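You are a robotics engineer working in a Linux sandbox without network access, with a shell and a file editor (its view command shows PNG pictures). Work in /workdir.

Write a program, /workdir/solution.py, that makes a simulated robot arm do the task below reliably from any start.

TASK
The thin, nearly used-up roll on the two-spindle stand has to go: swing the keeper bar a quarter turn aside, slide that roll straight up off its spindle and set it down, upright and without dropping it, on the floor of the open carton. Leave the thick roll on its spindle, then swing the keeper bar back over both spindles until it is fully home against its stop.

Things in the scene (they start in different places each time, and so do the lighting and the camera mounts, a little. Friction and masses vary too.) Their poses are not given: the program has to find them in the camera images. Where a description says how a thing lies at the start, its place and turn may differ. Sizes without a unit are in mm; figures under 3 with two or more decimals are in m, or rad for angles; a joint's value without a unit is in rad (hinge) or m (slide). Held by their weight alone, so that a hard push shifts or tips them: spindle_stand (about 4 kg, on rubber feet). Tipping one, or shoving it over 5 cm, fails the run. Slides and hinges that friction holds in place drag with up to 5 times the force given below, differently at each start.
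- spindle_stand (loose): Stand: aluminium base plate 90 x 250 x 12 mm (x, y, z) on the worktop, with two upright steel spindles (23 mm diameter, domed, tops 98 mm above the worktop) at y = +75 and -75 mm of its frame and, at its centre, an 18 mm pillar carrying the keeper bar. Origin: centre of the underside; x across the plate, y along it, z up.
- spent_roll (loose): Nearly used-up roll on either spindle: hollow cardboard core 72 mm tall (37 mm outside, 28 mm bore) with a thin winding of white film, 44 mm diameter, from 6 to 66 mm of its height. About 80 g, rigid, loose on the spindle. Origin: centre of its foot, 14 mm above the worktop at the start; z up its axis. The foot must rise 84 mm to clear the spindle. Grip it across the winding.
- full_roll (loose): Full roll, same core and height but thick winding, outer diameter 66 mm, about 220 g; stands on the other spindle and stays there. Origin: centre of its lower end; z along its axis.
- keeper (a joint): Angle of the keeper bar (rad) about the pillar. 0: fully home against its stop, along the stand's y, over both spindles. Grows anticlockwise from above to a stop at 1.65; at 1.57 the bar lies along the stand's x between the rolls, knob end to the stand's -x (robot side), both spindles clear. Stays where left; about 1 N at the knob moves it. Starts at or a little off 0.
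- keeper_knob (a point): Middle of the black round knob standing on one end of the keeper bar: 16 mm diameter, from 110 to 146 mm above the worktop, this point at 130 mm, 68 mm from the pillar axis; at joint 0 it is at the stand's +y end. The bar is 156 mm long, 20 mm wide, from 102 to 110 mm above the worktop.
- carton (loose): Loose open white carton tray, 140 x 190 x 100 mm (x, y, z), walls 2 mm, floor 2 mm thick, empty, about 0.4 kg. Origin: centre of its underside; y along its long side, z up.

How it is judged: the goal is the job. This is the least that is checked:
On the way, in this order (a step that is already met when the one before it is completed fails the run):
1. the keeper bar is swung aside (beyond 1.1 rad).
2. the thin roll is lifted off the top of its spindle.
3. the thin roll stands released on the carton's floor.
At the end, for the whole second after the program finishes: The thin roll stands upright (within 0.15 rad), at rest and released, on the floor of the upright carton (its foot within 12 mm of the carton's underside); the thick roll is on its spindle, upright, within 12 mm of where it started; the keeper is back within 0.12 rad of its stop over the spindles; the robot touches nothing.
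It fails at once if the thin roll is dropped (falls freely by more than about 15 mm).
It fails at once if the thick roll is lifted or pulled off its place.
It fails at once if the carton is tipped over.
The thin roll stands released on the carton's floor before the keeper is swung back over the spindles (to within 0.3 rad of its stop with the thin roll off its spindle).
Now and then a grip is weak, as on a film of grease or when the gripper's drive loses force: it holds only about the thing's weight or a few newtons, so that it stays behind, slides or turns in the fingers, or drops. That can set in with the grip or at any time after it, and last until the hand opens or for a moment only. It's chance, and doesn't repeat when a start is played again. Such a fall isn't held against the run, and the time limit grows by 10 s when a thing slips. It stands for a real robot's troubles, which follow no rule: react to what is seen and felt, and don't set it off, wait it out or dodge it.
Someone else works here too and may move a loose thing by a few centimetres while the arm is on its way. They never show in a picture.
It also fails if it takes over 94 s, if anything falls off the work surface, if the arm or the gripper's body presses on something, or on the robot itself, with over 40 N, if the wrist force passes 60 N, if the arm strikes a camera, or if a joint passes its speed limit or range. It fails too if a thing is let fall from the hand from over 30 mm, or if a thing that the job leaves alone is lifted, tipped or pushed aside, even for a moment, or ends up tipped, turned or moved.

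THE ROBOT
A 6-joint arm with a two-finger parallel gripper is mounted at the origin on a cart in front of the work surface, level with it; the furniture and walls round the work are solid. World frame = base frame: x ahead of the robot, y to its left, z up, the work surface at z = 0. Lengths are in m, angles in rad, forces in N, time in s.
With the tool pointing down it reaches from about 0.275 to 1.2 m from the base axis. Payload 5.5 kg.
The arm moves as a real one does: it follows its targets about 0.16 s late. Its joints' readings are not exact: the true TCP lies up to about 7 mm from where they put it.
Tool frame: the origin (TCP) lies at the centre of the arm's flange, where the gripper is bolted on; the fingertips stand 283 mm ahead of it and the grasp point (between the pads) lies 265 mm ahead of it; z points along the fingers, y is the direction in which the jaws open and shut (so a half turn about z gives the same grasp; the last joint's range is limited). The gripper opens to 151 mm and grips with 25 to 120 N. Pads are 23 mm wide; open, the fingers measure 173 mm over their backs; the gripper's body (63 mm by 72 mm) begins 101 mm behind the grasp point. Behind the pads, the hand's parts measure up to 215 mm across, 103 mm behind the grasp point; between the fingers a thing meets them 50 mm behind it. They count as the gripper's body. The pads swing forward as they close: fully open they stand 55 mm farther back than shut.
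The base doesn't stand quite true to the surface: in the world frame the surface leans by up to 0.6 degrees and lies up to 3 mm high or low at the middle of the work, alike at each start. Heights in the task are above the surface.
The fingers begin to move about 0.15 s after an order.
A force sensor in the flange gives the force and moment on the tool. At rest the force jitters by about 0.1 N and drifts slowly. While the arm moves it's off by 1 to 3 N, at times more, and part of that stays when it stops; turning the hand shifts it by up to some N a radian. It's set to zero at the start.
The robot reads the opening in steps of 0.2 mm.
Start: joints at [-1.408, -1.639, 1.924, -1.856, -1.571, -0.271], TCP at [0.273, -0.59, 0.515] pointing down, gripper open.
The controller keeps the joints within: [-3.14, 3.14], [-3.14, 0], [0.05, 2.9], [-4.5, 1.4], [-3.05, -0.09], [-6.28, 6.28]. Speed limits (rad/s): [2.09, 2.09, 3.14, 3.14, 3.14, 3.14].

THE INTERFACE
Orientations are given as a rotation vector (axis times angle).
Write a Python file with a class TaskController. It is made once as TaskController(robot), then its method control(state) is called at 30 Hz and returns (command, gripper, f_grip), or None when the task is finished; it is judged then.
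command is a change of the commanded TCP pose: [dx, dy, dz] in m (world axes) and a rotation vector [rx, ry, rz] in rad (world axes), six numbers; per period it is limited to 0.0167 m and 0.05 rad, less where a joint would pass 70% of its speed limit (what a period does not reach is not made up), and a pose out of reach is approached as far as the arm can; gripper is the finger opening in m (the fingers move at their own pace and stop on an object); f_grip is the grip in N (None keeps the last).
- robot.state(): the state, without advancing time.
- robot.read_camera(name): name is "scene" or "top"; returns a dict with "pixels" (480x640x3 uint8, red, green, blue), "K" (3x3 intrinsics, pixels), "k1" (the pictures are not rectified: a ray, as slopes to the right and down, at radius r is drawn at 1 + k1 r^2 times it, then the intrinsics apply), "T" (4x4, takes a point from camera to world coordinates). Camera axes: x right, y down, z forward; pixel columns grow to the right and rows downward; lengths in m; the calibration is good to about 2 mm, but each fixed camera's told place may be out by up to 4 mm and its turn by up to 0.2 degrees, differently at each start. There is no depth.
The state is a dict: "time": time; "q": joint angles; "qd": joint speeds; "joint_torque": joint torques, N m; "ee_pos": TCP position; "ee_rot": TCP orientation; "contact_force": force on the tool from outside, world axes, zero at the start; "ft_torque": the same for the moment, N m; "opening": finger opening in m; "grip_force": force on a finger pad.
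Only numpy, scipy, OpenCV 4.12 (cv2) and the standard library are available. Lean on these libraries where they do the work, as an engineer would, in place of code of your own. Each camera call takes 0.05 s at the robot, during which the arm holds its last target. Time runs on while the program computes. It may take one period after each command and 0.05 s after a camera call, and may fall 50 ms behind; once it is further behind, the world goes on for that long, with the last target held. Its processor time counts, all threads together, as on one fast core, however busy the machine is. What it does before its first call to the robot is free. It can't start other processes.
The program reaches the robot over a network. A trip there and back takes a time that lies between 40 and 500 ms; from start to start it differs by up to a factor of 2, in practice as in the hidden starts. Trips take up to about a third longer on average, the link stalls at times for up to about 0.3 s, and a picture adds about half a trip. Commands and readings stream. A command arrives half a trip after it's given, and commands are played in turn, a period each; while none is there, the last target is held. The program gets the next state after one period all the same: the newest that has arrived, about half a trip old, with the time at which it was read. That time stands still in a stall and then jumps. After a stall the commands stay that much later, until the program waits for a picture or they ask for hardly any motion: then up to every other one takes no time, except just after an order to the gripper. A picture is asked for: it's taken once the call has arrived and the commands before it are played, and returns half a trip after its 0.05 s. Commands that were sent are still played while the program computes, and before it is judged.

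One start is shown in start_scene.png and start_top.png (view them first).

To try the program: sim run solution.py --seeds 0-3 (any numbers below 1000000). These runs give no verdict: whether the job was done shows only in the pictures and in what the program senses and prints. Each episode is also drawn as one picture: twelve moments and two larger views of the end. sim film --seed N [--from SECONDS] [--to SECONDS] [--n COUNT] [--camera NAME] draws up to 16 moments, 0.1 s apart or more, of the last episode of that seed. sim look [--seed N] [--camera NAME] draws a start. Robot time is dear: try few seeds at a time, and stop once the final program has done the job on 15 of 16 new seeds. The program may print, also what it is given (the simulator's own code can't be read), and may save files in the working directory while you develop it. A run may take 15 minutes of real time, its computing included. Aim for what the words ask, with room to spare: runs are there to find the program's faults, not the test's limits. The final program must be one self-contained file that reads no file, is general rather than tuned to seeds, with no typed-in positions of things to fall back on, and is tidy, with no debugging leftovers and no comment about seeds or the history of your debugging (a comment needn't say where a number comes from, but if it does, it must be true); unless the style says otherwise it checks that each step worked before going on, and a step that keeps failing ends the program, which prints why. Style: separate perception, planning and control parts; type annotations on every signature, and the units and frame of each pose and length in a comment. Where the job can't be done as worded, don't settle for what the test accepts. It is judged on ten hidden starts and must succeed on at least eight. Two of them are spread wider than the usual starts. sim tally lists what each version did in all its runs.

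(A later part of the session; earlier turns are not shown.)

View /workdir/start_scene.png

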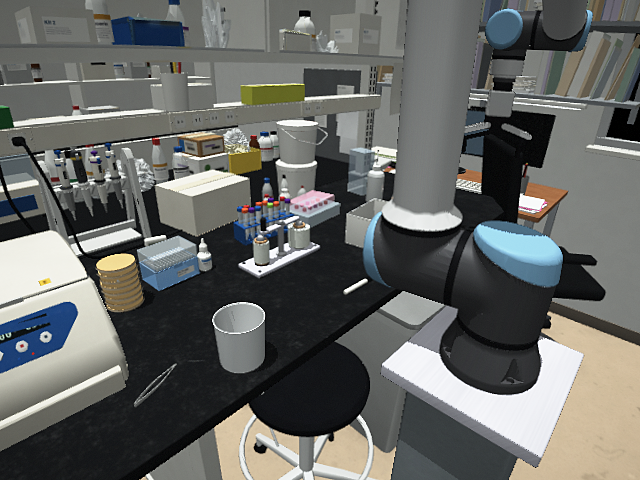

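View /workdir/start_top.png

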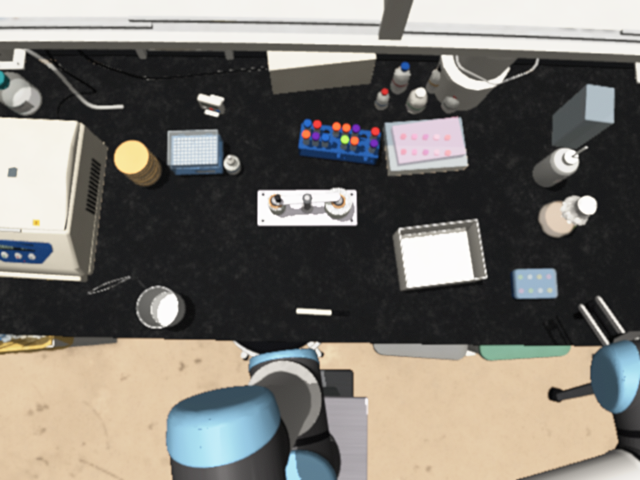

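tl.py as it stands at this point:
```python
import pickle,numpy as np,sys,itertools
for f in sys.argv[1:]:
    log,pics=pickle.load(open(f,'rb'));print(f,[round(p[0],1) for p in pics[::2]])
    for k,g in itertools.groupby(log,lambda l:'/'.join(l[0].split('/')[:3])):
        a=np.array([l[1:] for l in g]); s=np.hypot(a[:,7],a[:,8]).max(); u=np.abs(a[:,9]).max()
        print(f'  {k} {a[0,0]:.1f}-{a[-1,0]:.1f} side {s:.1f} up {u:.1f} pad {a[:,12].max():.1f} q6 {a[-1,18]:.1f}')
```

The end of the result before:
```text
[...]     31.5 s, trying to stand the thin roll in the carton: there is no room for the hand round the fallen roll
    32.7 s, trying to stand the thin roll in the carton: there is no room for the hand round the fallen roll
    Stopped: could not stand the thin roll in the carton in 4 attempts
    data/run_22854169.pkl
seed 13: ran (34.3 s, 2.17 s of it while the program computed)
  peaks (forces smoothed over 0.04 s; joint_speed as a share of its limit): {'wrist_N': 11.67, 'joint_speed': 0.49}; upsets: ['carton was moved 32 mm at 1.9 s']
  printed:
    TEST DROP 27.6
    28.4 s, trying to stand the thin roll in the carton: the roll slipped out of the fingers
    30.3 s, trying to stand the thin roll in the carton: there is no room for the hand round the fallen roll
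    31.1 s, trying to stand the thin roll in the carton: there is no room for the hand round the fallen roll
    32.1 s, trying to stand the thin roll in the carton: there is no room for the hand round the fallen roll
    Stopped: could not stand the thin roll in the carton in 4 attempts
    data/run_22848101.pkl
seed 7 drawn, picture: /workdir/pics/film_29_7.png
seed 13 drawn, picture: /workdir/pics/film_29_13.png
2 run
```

```bash
cd /workdir; python3 tl.py data/run_22776482.pkl | sed -n 22,45p; python3 - <<'E'
import pickle,glob,cv2,numpy as np
rows=[]
for f in ['data/run_22854169.pkl','data/run_22848101.pkl']:
    log,pics=pickle.load(open(f,'rb'))
    tops=[p for p in pics if p[1]=='top']
    rows.append(cv2.resize(tops[-1][2]['pixels'][160:340,340:560,::-1],None,fx=3.5,fy=3.5,interpolation=cv2.INTER_CUBIC))
cv2.imwrite('/workdir/m.png',np.hstack(rows))
E
```

View /workdir/m.png

```text
  open_keeper/tare 16.9-17.1 side 0.4 up 0.4 pad 0.0 q6 0.4
  open_keeper/close_to_touch 17.1-17.5 side 0.1 up 0.6 pad 0.0 q6 0.4
  open_keeper/close_to_touch/wait 17.6-17.6 side 2.2 up 0.2 pad 0.9 q6 0.4
  open_keeper/set_opening/until 17.6-17.9 side 3.3 up 5.2 pad 18.3 q6 0.4
  move_roll/take_from_spindle/take 17.9-37.8 side 6.7 up 13.4 pad 41.9 q6 -1.4
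  move_roll/put_in_carton/carry 37.8-41.1 side 0.8 up 3.3 pad 40.9 q6 -2.3
  move_roll/put_in_carton/set_down 41.1-51.1 side 10.6 up 20.3 pad 42.5 q6 -2.3
  move_roll/hover_over_knob/hover 51.1-54.9 side 0.8 up 2.3 pad 0.0 q6 0.4
  close_keeper/hover_over_knob/hover 55.0-55.3 side 0.4 up 1.0 pad 0.0 q6 0.4
  close_keeper/move 55.3-55.9 side 0.5 up 2.5 pad 0.0 q6 0.4
  close_keeper/tare/settle 56.0-56.2 side 0.5 up 1.1 pad 0.0 q6 0.4
  close_keeper/tare 56.2-56.3 side 0.4 up 1.4 pad 0.0 q6 0.4
  close_keeper/close_to_touch 56.4-57.4 side 0.1 up 0.4 pad 0.0 q6 0.4
  close_keeper/swing 57.5-59.8 side 2.3 up 2.7 pad 0.9 q6 1.9
  close_keeper/swing/settle 59.9-60.0 side 2.1 up 0.3 pad 0.7 q6 2.0
  close_keeper/feel 60.0-61.9 side 6.6 up 2.9 pad 3.1 q6 2.0
  close_keeper/set_opening/until 61.9-62.2 side 8.4 up 3.8 pad 4.0 q6 2.0
  close_keeper/back_off/move 62.2-62.7 side 0.4 up 2.6 pad 0.0 q6 2.0
  close_keeper/move 62.7-65.2 side 0.9 up 1.9 pad 0.0 q6 0.8
  close_keeper/settle/until 65.2-65.5 side 1.0 up 1.4 pad 0.0 q6 0.8
   65.5-65.5 side 0.6 up 0.6 pad 0.0 q6 0.8
```

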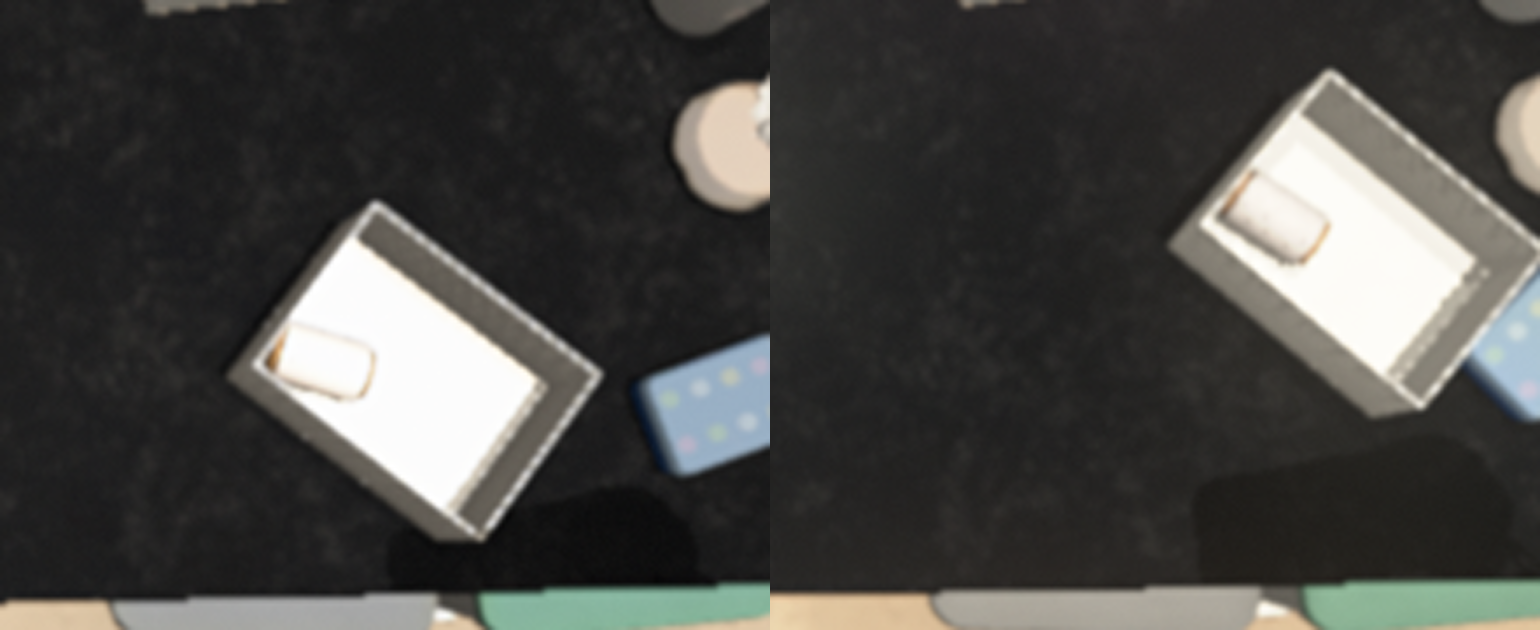

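```bash
cd /workdir; sim run solution.py --seeds 200-207
```

```text
seed 200: ran (58.57 s, 0.78 s of it while the program computed)
  peaks (forces smoothed over 0.04 s; joint_speed as a share of its limit): {'wrist_N': 14.8, 'joint_speed': 0.58}
seed 201: ran (56.36 s, 0.49 s of it while the program computed)
  peaks (forces smoothed over 0.04 s; joint_speed as a share of its limit): {'wrist_N': 25.3, 'joint_speed': 0.56}
seed 202: ran (60.88 s, 1.89 s of it while the program computed)
  peaks (forces smoothed over 0.04 s; joint_speed as a share of its limit): {'wrist_N': 21.33, 'joint_speed': 0.47}
  printed:
    26.1 s: the grip is weak, taking a new one
    29.3 s: the grip is weak, taking a new one
seed 203: ran (52.06 s, 0.53 s of it while the program computed)
  peaks (forces smoothed over 0.04 s; joint_speed as a share of its limit): {'wrist_N': 15.89, 'joint_speed': 0.54}; upsets: ['carton was moved 23 mm at 26.3 s']
seed 204: ran (60.23 s, 0.67 s of it while the program computed)
  peaks (forces smoothed over 0.04 s; joint_speed as a share of its limit): {'wrist_N': 21.47, 'joint_speed': 0.56}
  printed:
    25.1 s: the grip is weak, taking a new one
seed 205: ran (54.97 s, 0.66 s of it while the program computed)
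  peaks (forces smoothed over 0.04 s; joint_speed as a share of its limit): {'wrist_N': 14.28, 'joint_speed': 0.55}; upsets: ['carton was moved 21 mm at 26.7 s']
seed 206: ran (52.2 s, 0.8 s of it while the program computed)
  peaks (forces smoothed over 0.04 s; joint_speed as a share of its limit): {'wrist_N': 17.74, 'joint_speed': 0.47}; upsets: ['carton was moved 22 mm at 28.0 s']
seed 207: ran (56.49 s, 1.11 s of it while the program computed)
  peaks (forces smoothed over 0.04 s; joint_speed as a share of its limit): {'wrist_N': 19.08, 'joint_speed': 0.55}; upsets: ['carton was moved 16 mm at 2.4 s']
seed 200 drawn, picture: /workdir/pics/film_37_200.png
seed 201 drawn, picture: /workdir/pics/film_37_201.png
seed 202 drawn, picture: /workdir/pics/film_37_202.png
seed 203 drawn, picture: /workdir/pics/film_37_203.png
seed 204 drawn, picture: /workdir/pics/film_37_204.png
seed 205 drawn, picture: /workdir/pics/film_37_205.png
seed 206 drawn, picture: /workdir/pics/film_37_206.png
seed 207 drawn, picture: /workdir/pics/film_37_207.png
8 run
```

```bash
cd /workdir; cat > ends.py <<'E'
import cv2,sys,numpy as np
T=[]
for f in sys.argv[1:]:
    im=cv2.imread(f);a=im[800:990,150:500];b=im[840:1000,760:1000]
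    t=np.hstack([cv2.resize(a,(553,300),interpolation=cv2.INTER_CUBIC),cv2.resize(b,(450,300),interpolation=cv2.INTER_CUBIC)]);cv2.putText(t,f[-7:-4],(5,25),0,.8,(0,255,255),2);T.append(t)
cv2.imwrite('m.png',np.vstack([np.hstack(T[i:i+2]) for i in range(0,len(T),2)]))
E
python3 ends.py pics/film_37_20?.png; sim run dbg.py --seeds 202
```

View /workdir/m.png

```text
seed 202: ran (53.71 s, 1.15 s of it while the program computed)
  peaks (forces smoothed over 0.04 s; joint_speed as a share of its limit): {'wrist_N': 17.2, 'joint_speed': 0.47}
  printed:
    data/run_23224356.pkl
seed 202 drawn, picture: /workdir/pics/film_38_202.png
1 run
```

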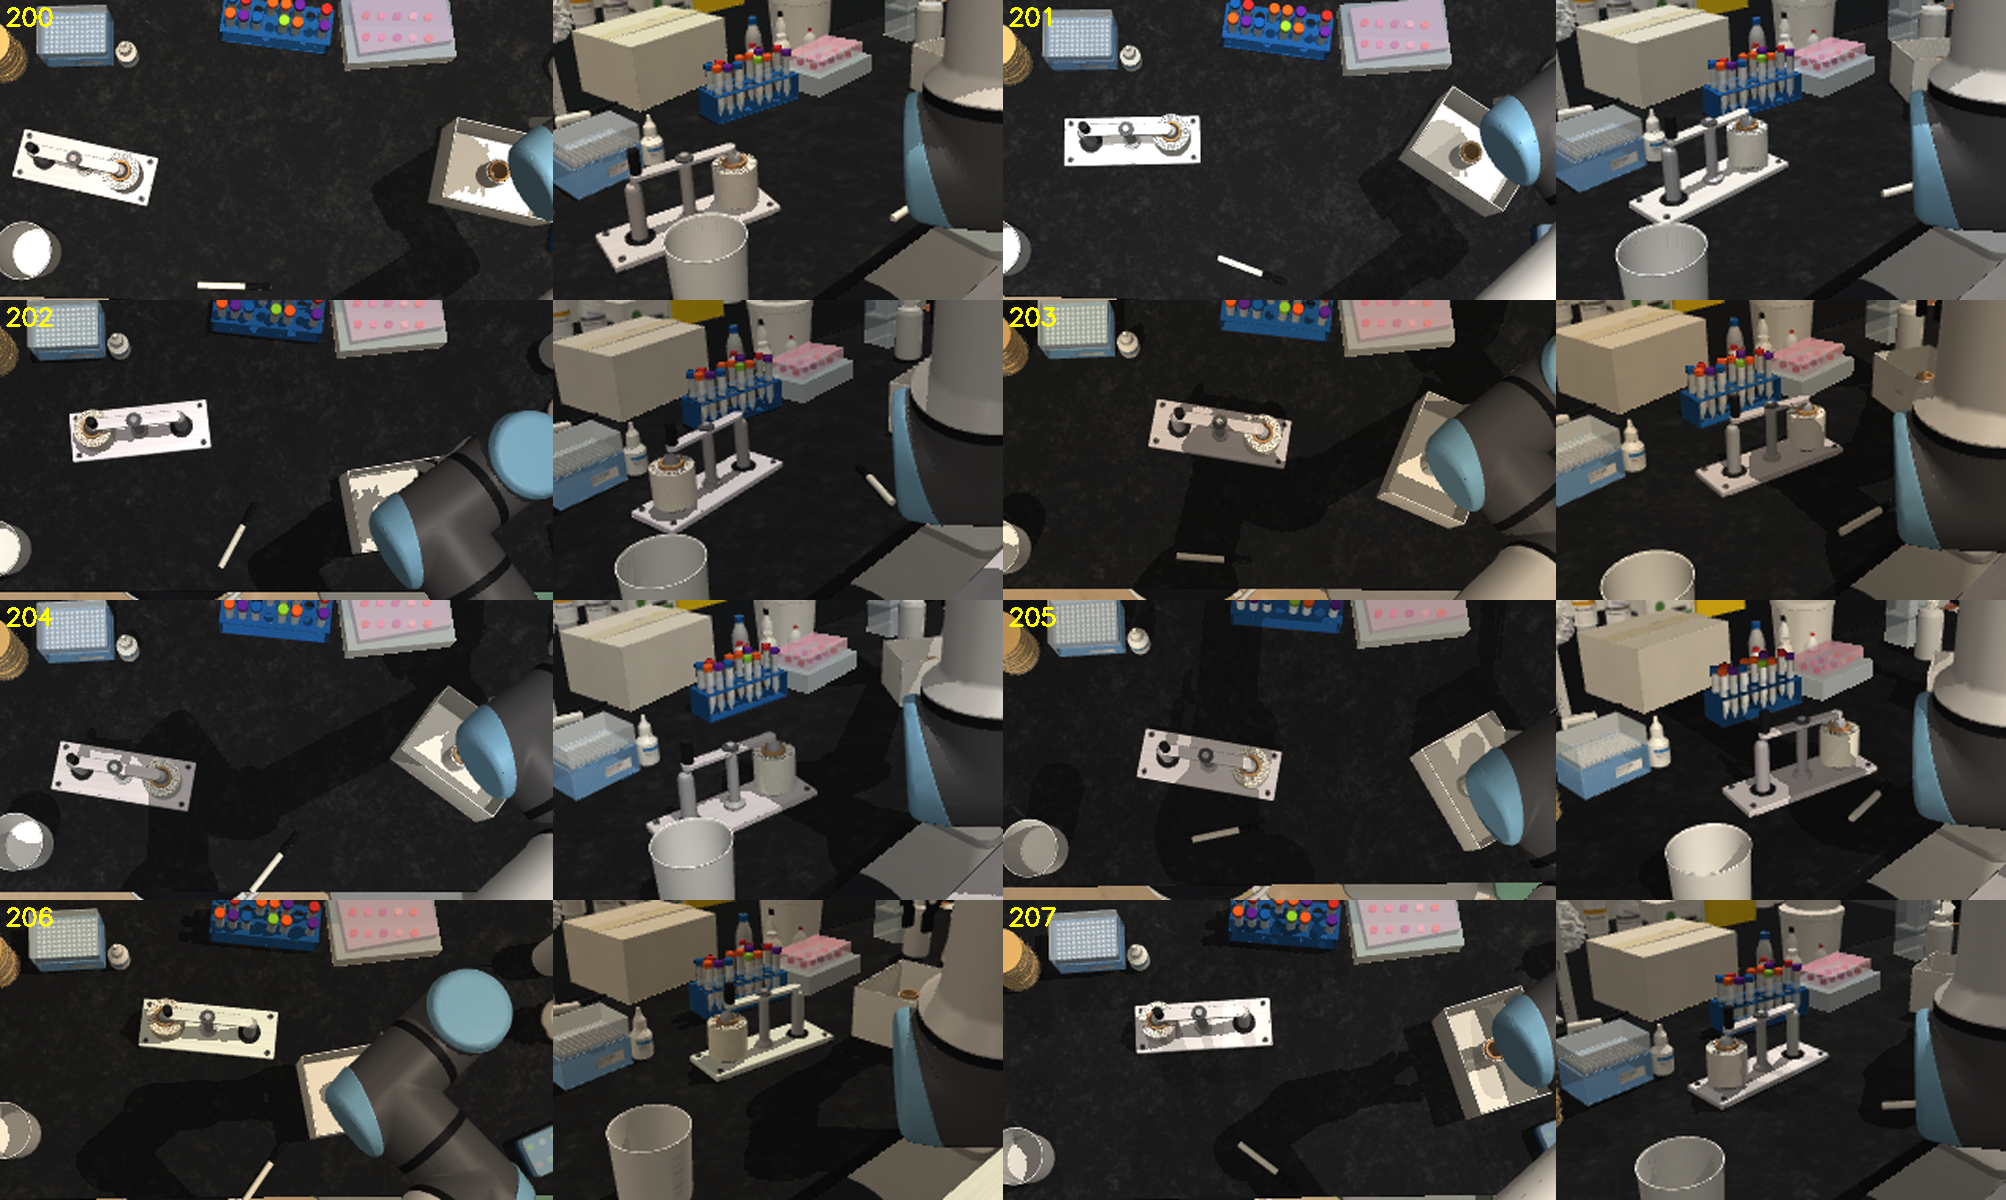

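```bash
cd /workdir; sim run solution.py --seeds 208-215 | tee r2.log | grep -v drawn; python3 ends.py $(grep -o '/workdir/pics/film.*png' r2.log)
```

View /workdir/m.png

```text
seed 208: ran (51.74 s, 0.68 s of it while the program computed)
  peaks (forces smoothed over 0.04 s; joint_speed as a share of its limit): {'wrist_N': 22.8, 'joint_speed': 0.46}
seed 209: ran (54.51 s, 0.62 s of it while the program computed)
  peaks (forces smoothed over 0.04 s; joint_speed as a share of its limit): {'wrist_N': 18.66, 'joint_speed': 0.49}
seed 210: ran (54.61 s, 0.7 s of it while the program computed)
  peaks (forces smoothed over 0.04 s; joint_speed as a share of its limit): {'wrist_N': 21.09, 'joint_speed': 0.47}; upsets: ['carton was moved 23 mm at 27.3 s']
seed 211: ran (51.86 s, 0.62 s of it while the program computed)
  peaks (forces smoothed over 0.04 s; joint_speed as a share of its limit): {'wrist_N': 22.35, 'joint_speed': 0.44}; upsets: ['carton was moved 22 mm at 26.7 s']
seed 212: ran (51.98 s, 0.7 s of it while the program computed)
  peaks (forces smoothed over 0.04 s; joint_speed as a share of its limit): {'wrist_N': 20.48, 'joint_speed': 0.55}
seed 213: ran (56.51 s, 0.62 s of it while the program computed)
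  peaks (forces smoothed over 0.04 s; joint_speed as a share of its limit): {'wrist_N': 21.27, 'joint_speed': 0.62}
seed 214: ran (53.05 s, 0.71 s of it while the program computed)
  peaks (forces smoothed over 0.04 s; joint_speed as a share of its limit): {'wrist_N': 16.84, 'joint_speed': 0.46}; upsets: ['carton was moved 24 mm at 22.4 s']
seed 215: ran (50.02 s, 1.05 s of it while the program computed)
  peaks (forces smoothed over 0.04 s; joint_speed as a share of its limit): {'wrist_N': 24.69, 'joint_speed': 0.44}; upsets: ['carton was moved 25 mm at 2.6 s']
8 run
```

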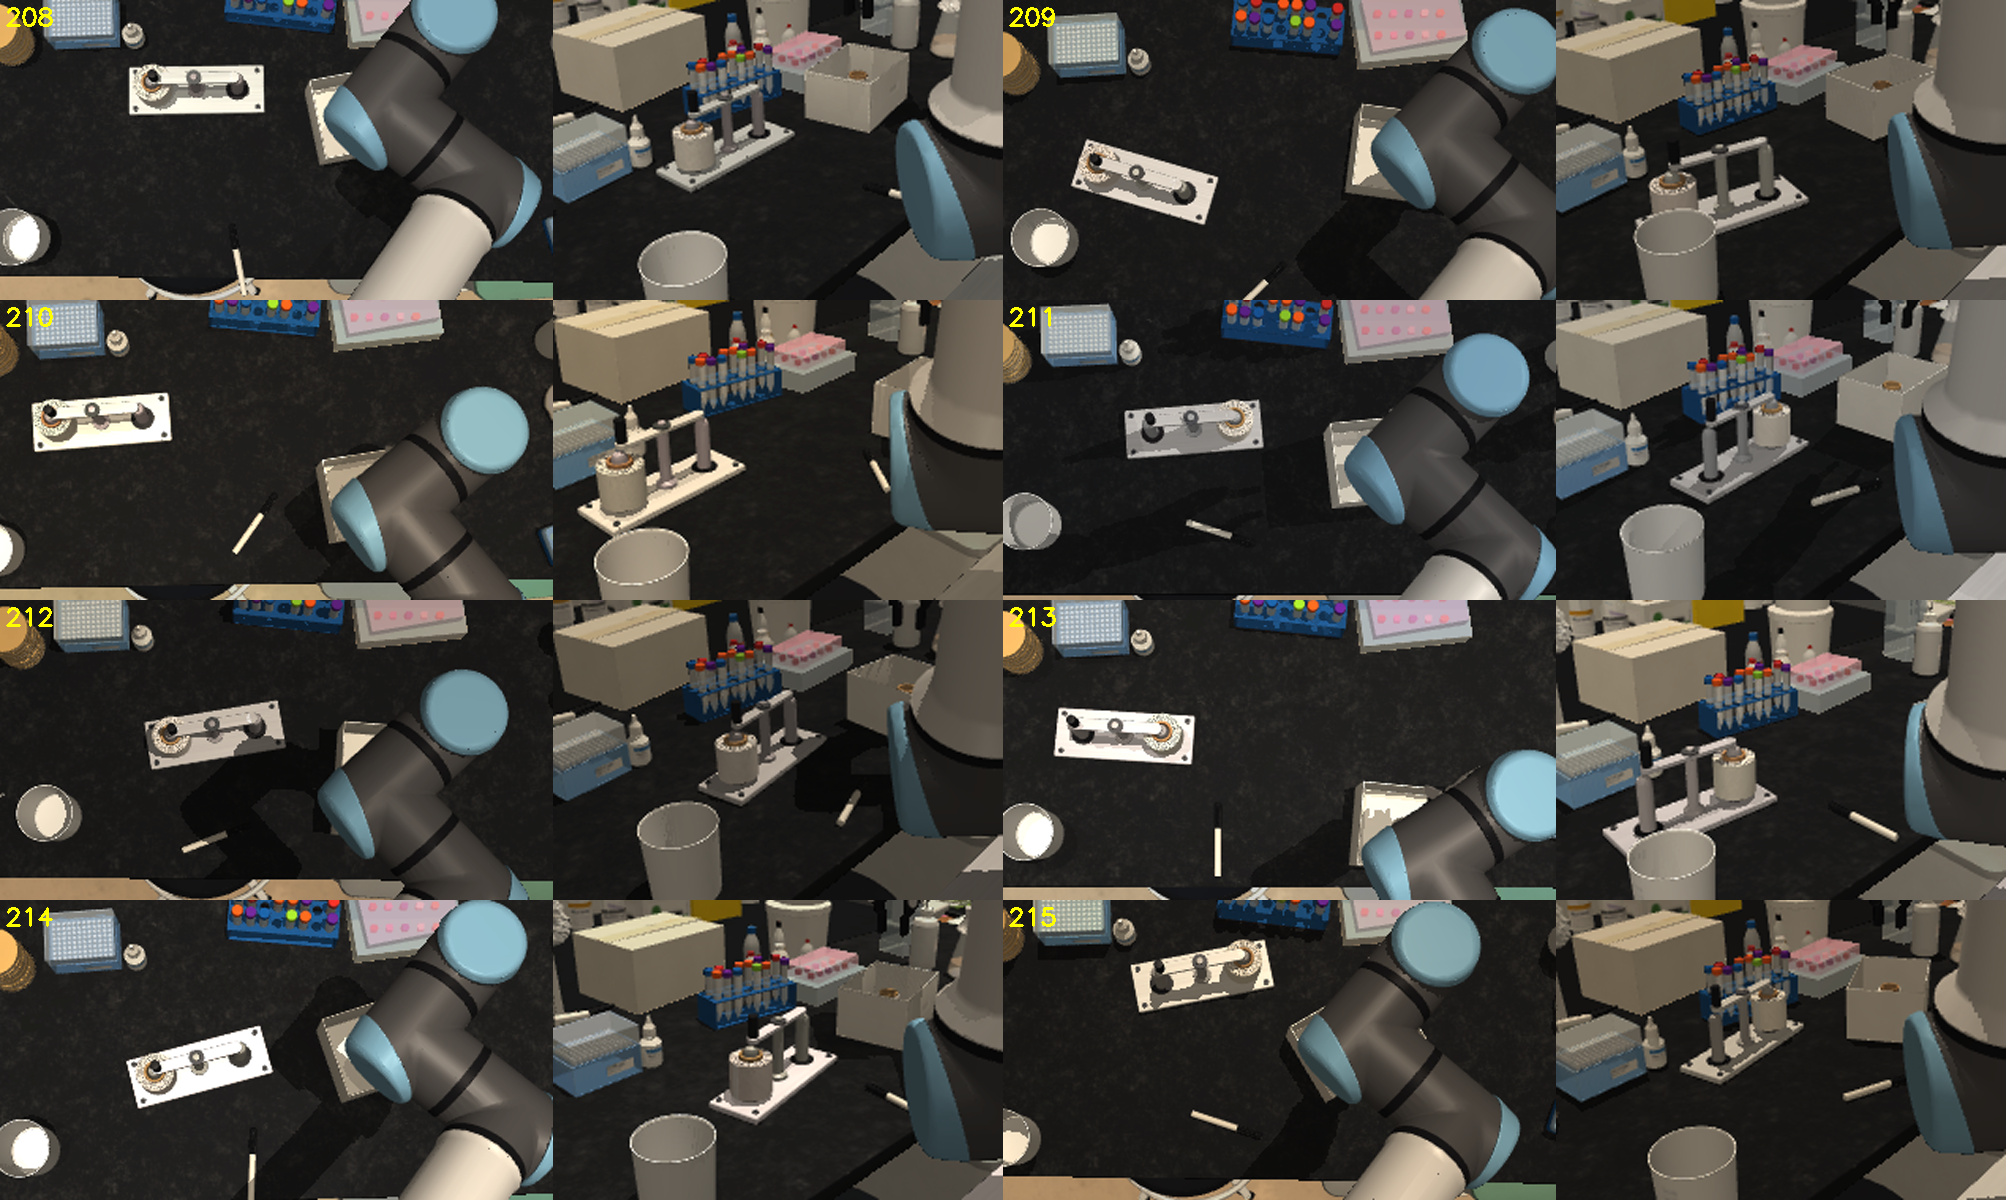

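```bash
cd /workdir; grep -n "print(\|open(\|seed" solution.py; python3 - <<'E'
import ast,re
s=open('solution.py').read();t=ast.parse(s)
for n in ast.walk(t):
    if isinstance(n,ast.FunctionDef):
        if n.returns is None or any(a.annotation is None and a.arg!='self' for a in n.args.args): print('unannotated',n.name)
        if len(re.findall(r'\b'+n.name+r'\b',s))<2: print('unused',n.name)
for c in set(re.findall(r'^([A-Z_]+) =',s,re.M)):
    if len(re.findall(r'\b'+c+r'\b',s))<2: print('unused',c)
print(len(s.splitlines()))
E
sim tally
```

```text
721:                print(f"{self.hand.state['time']:.1f} s, trying to {aim}: {failure}")
949:            print(f"{hand.state['time']:.1f} s: the grip is weak, taking a new one")
1091:            print(f"Stopped: {failure}")
unused control
1093
version 1, cap.py: 8 runs, on seeds 0-7; peak wrist force 0 N, highest fall 0 mm, largest shift of a thing to be left alone 0 mm
version 2, exp.py: 2 runs, on seeds 0-1; peak wrist force 23 N, highest fall 0 mm, largest shift of a thing to be left alone 0 mm
version 3, dbg.py: 4 runs, on seeds 2-5; peak wrist force 57 N, highest fall 0 mm, largest shift of a thing to be left alone 0 mm
version 4, dbg.py: 6 runs, on seeds 6-11; peak wrist force 26 N, highest fall 0 mm, largest shift of a thing to be left alone 0 mm
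version 5, dbgdrop.py: 2 runs, on seeds 4-5; peak wrist force 14 N, highest fall 116 mm, largest shift of a thing to be left alone 0 mm
version 6, dbgdrop.py: 2 runs, on seeds 6-7; peak wrist force 16 N, highest fall 128 mm, largest shift of a thing to be left alone 0 mm
version 7, dbgdrop.py: 2 runs, on seeds 4-5; peak wrist force 17 N, highest fall 138 mm, largest shift of a thing to be left alone 0 mm
version 8, dbgweak.py: 1 runs, on seeds 12; peak wrist force 19 N, highest fall 0 mm, largest shift of a thing to be left alone 0 mm
version 9, dbgdrop.py: 2 runs, on seeds 7,13; peak wrist force 16 N, highest fall 130 mm, largest shift of a thing to be left alone 0 mm
version 10, solution.py as it stands: 16 runs, on seeds 200-215; peak wrist force 25 N, highest fall 0 mm, largest shift of a thing to be left alone 0 mm
version 11, dbg.py: 1 runs, on seeds 202; peak wrist force 17 N, highest fall 0 mm, largest shift of a thing to be left alone 0 mm
```

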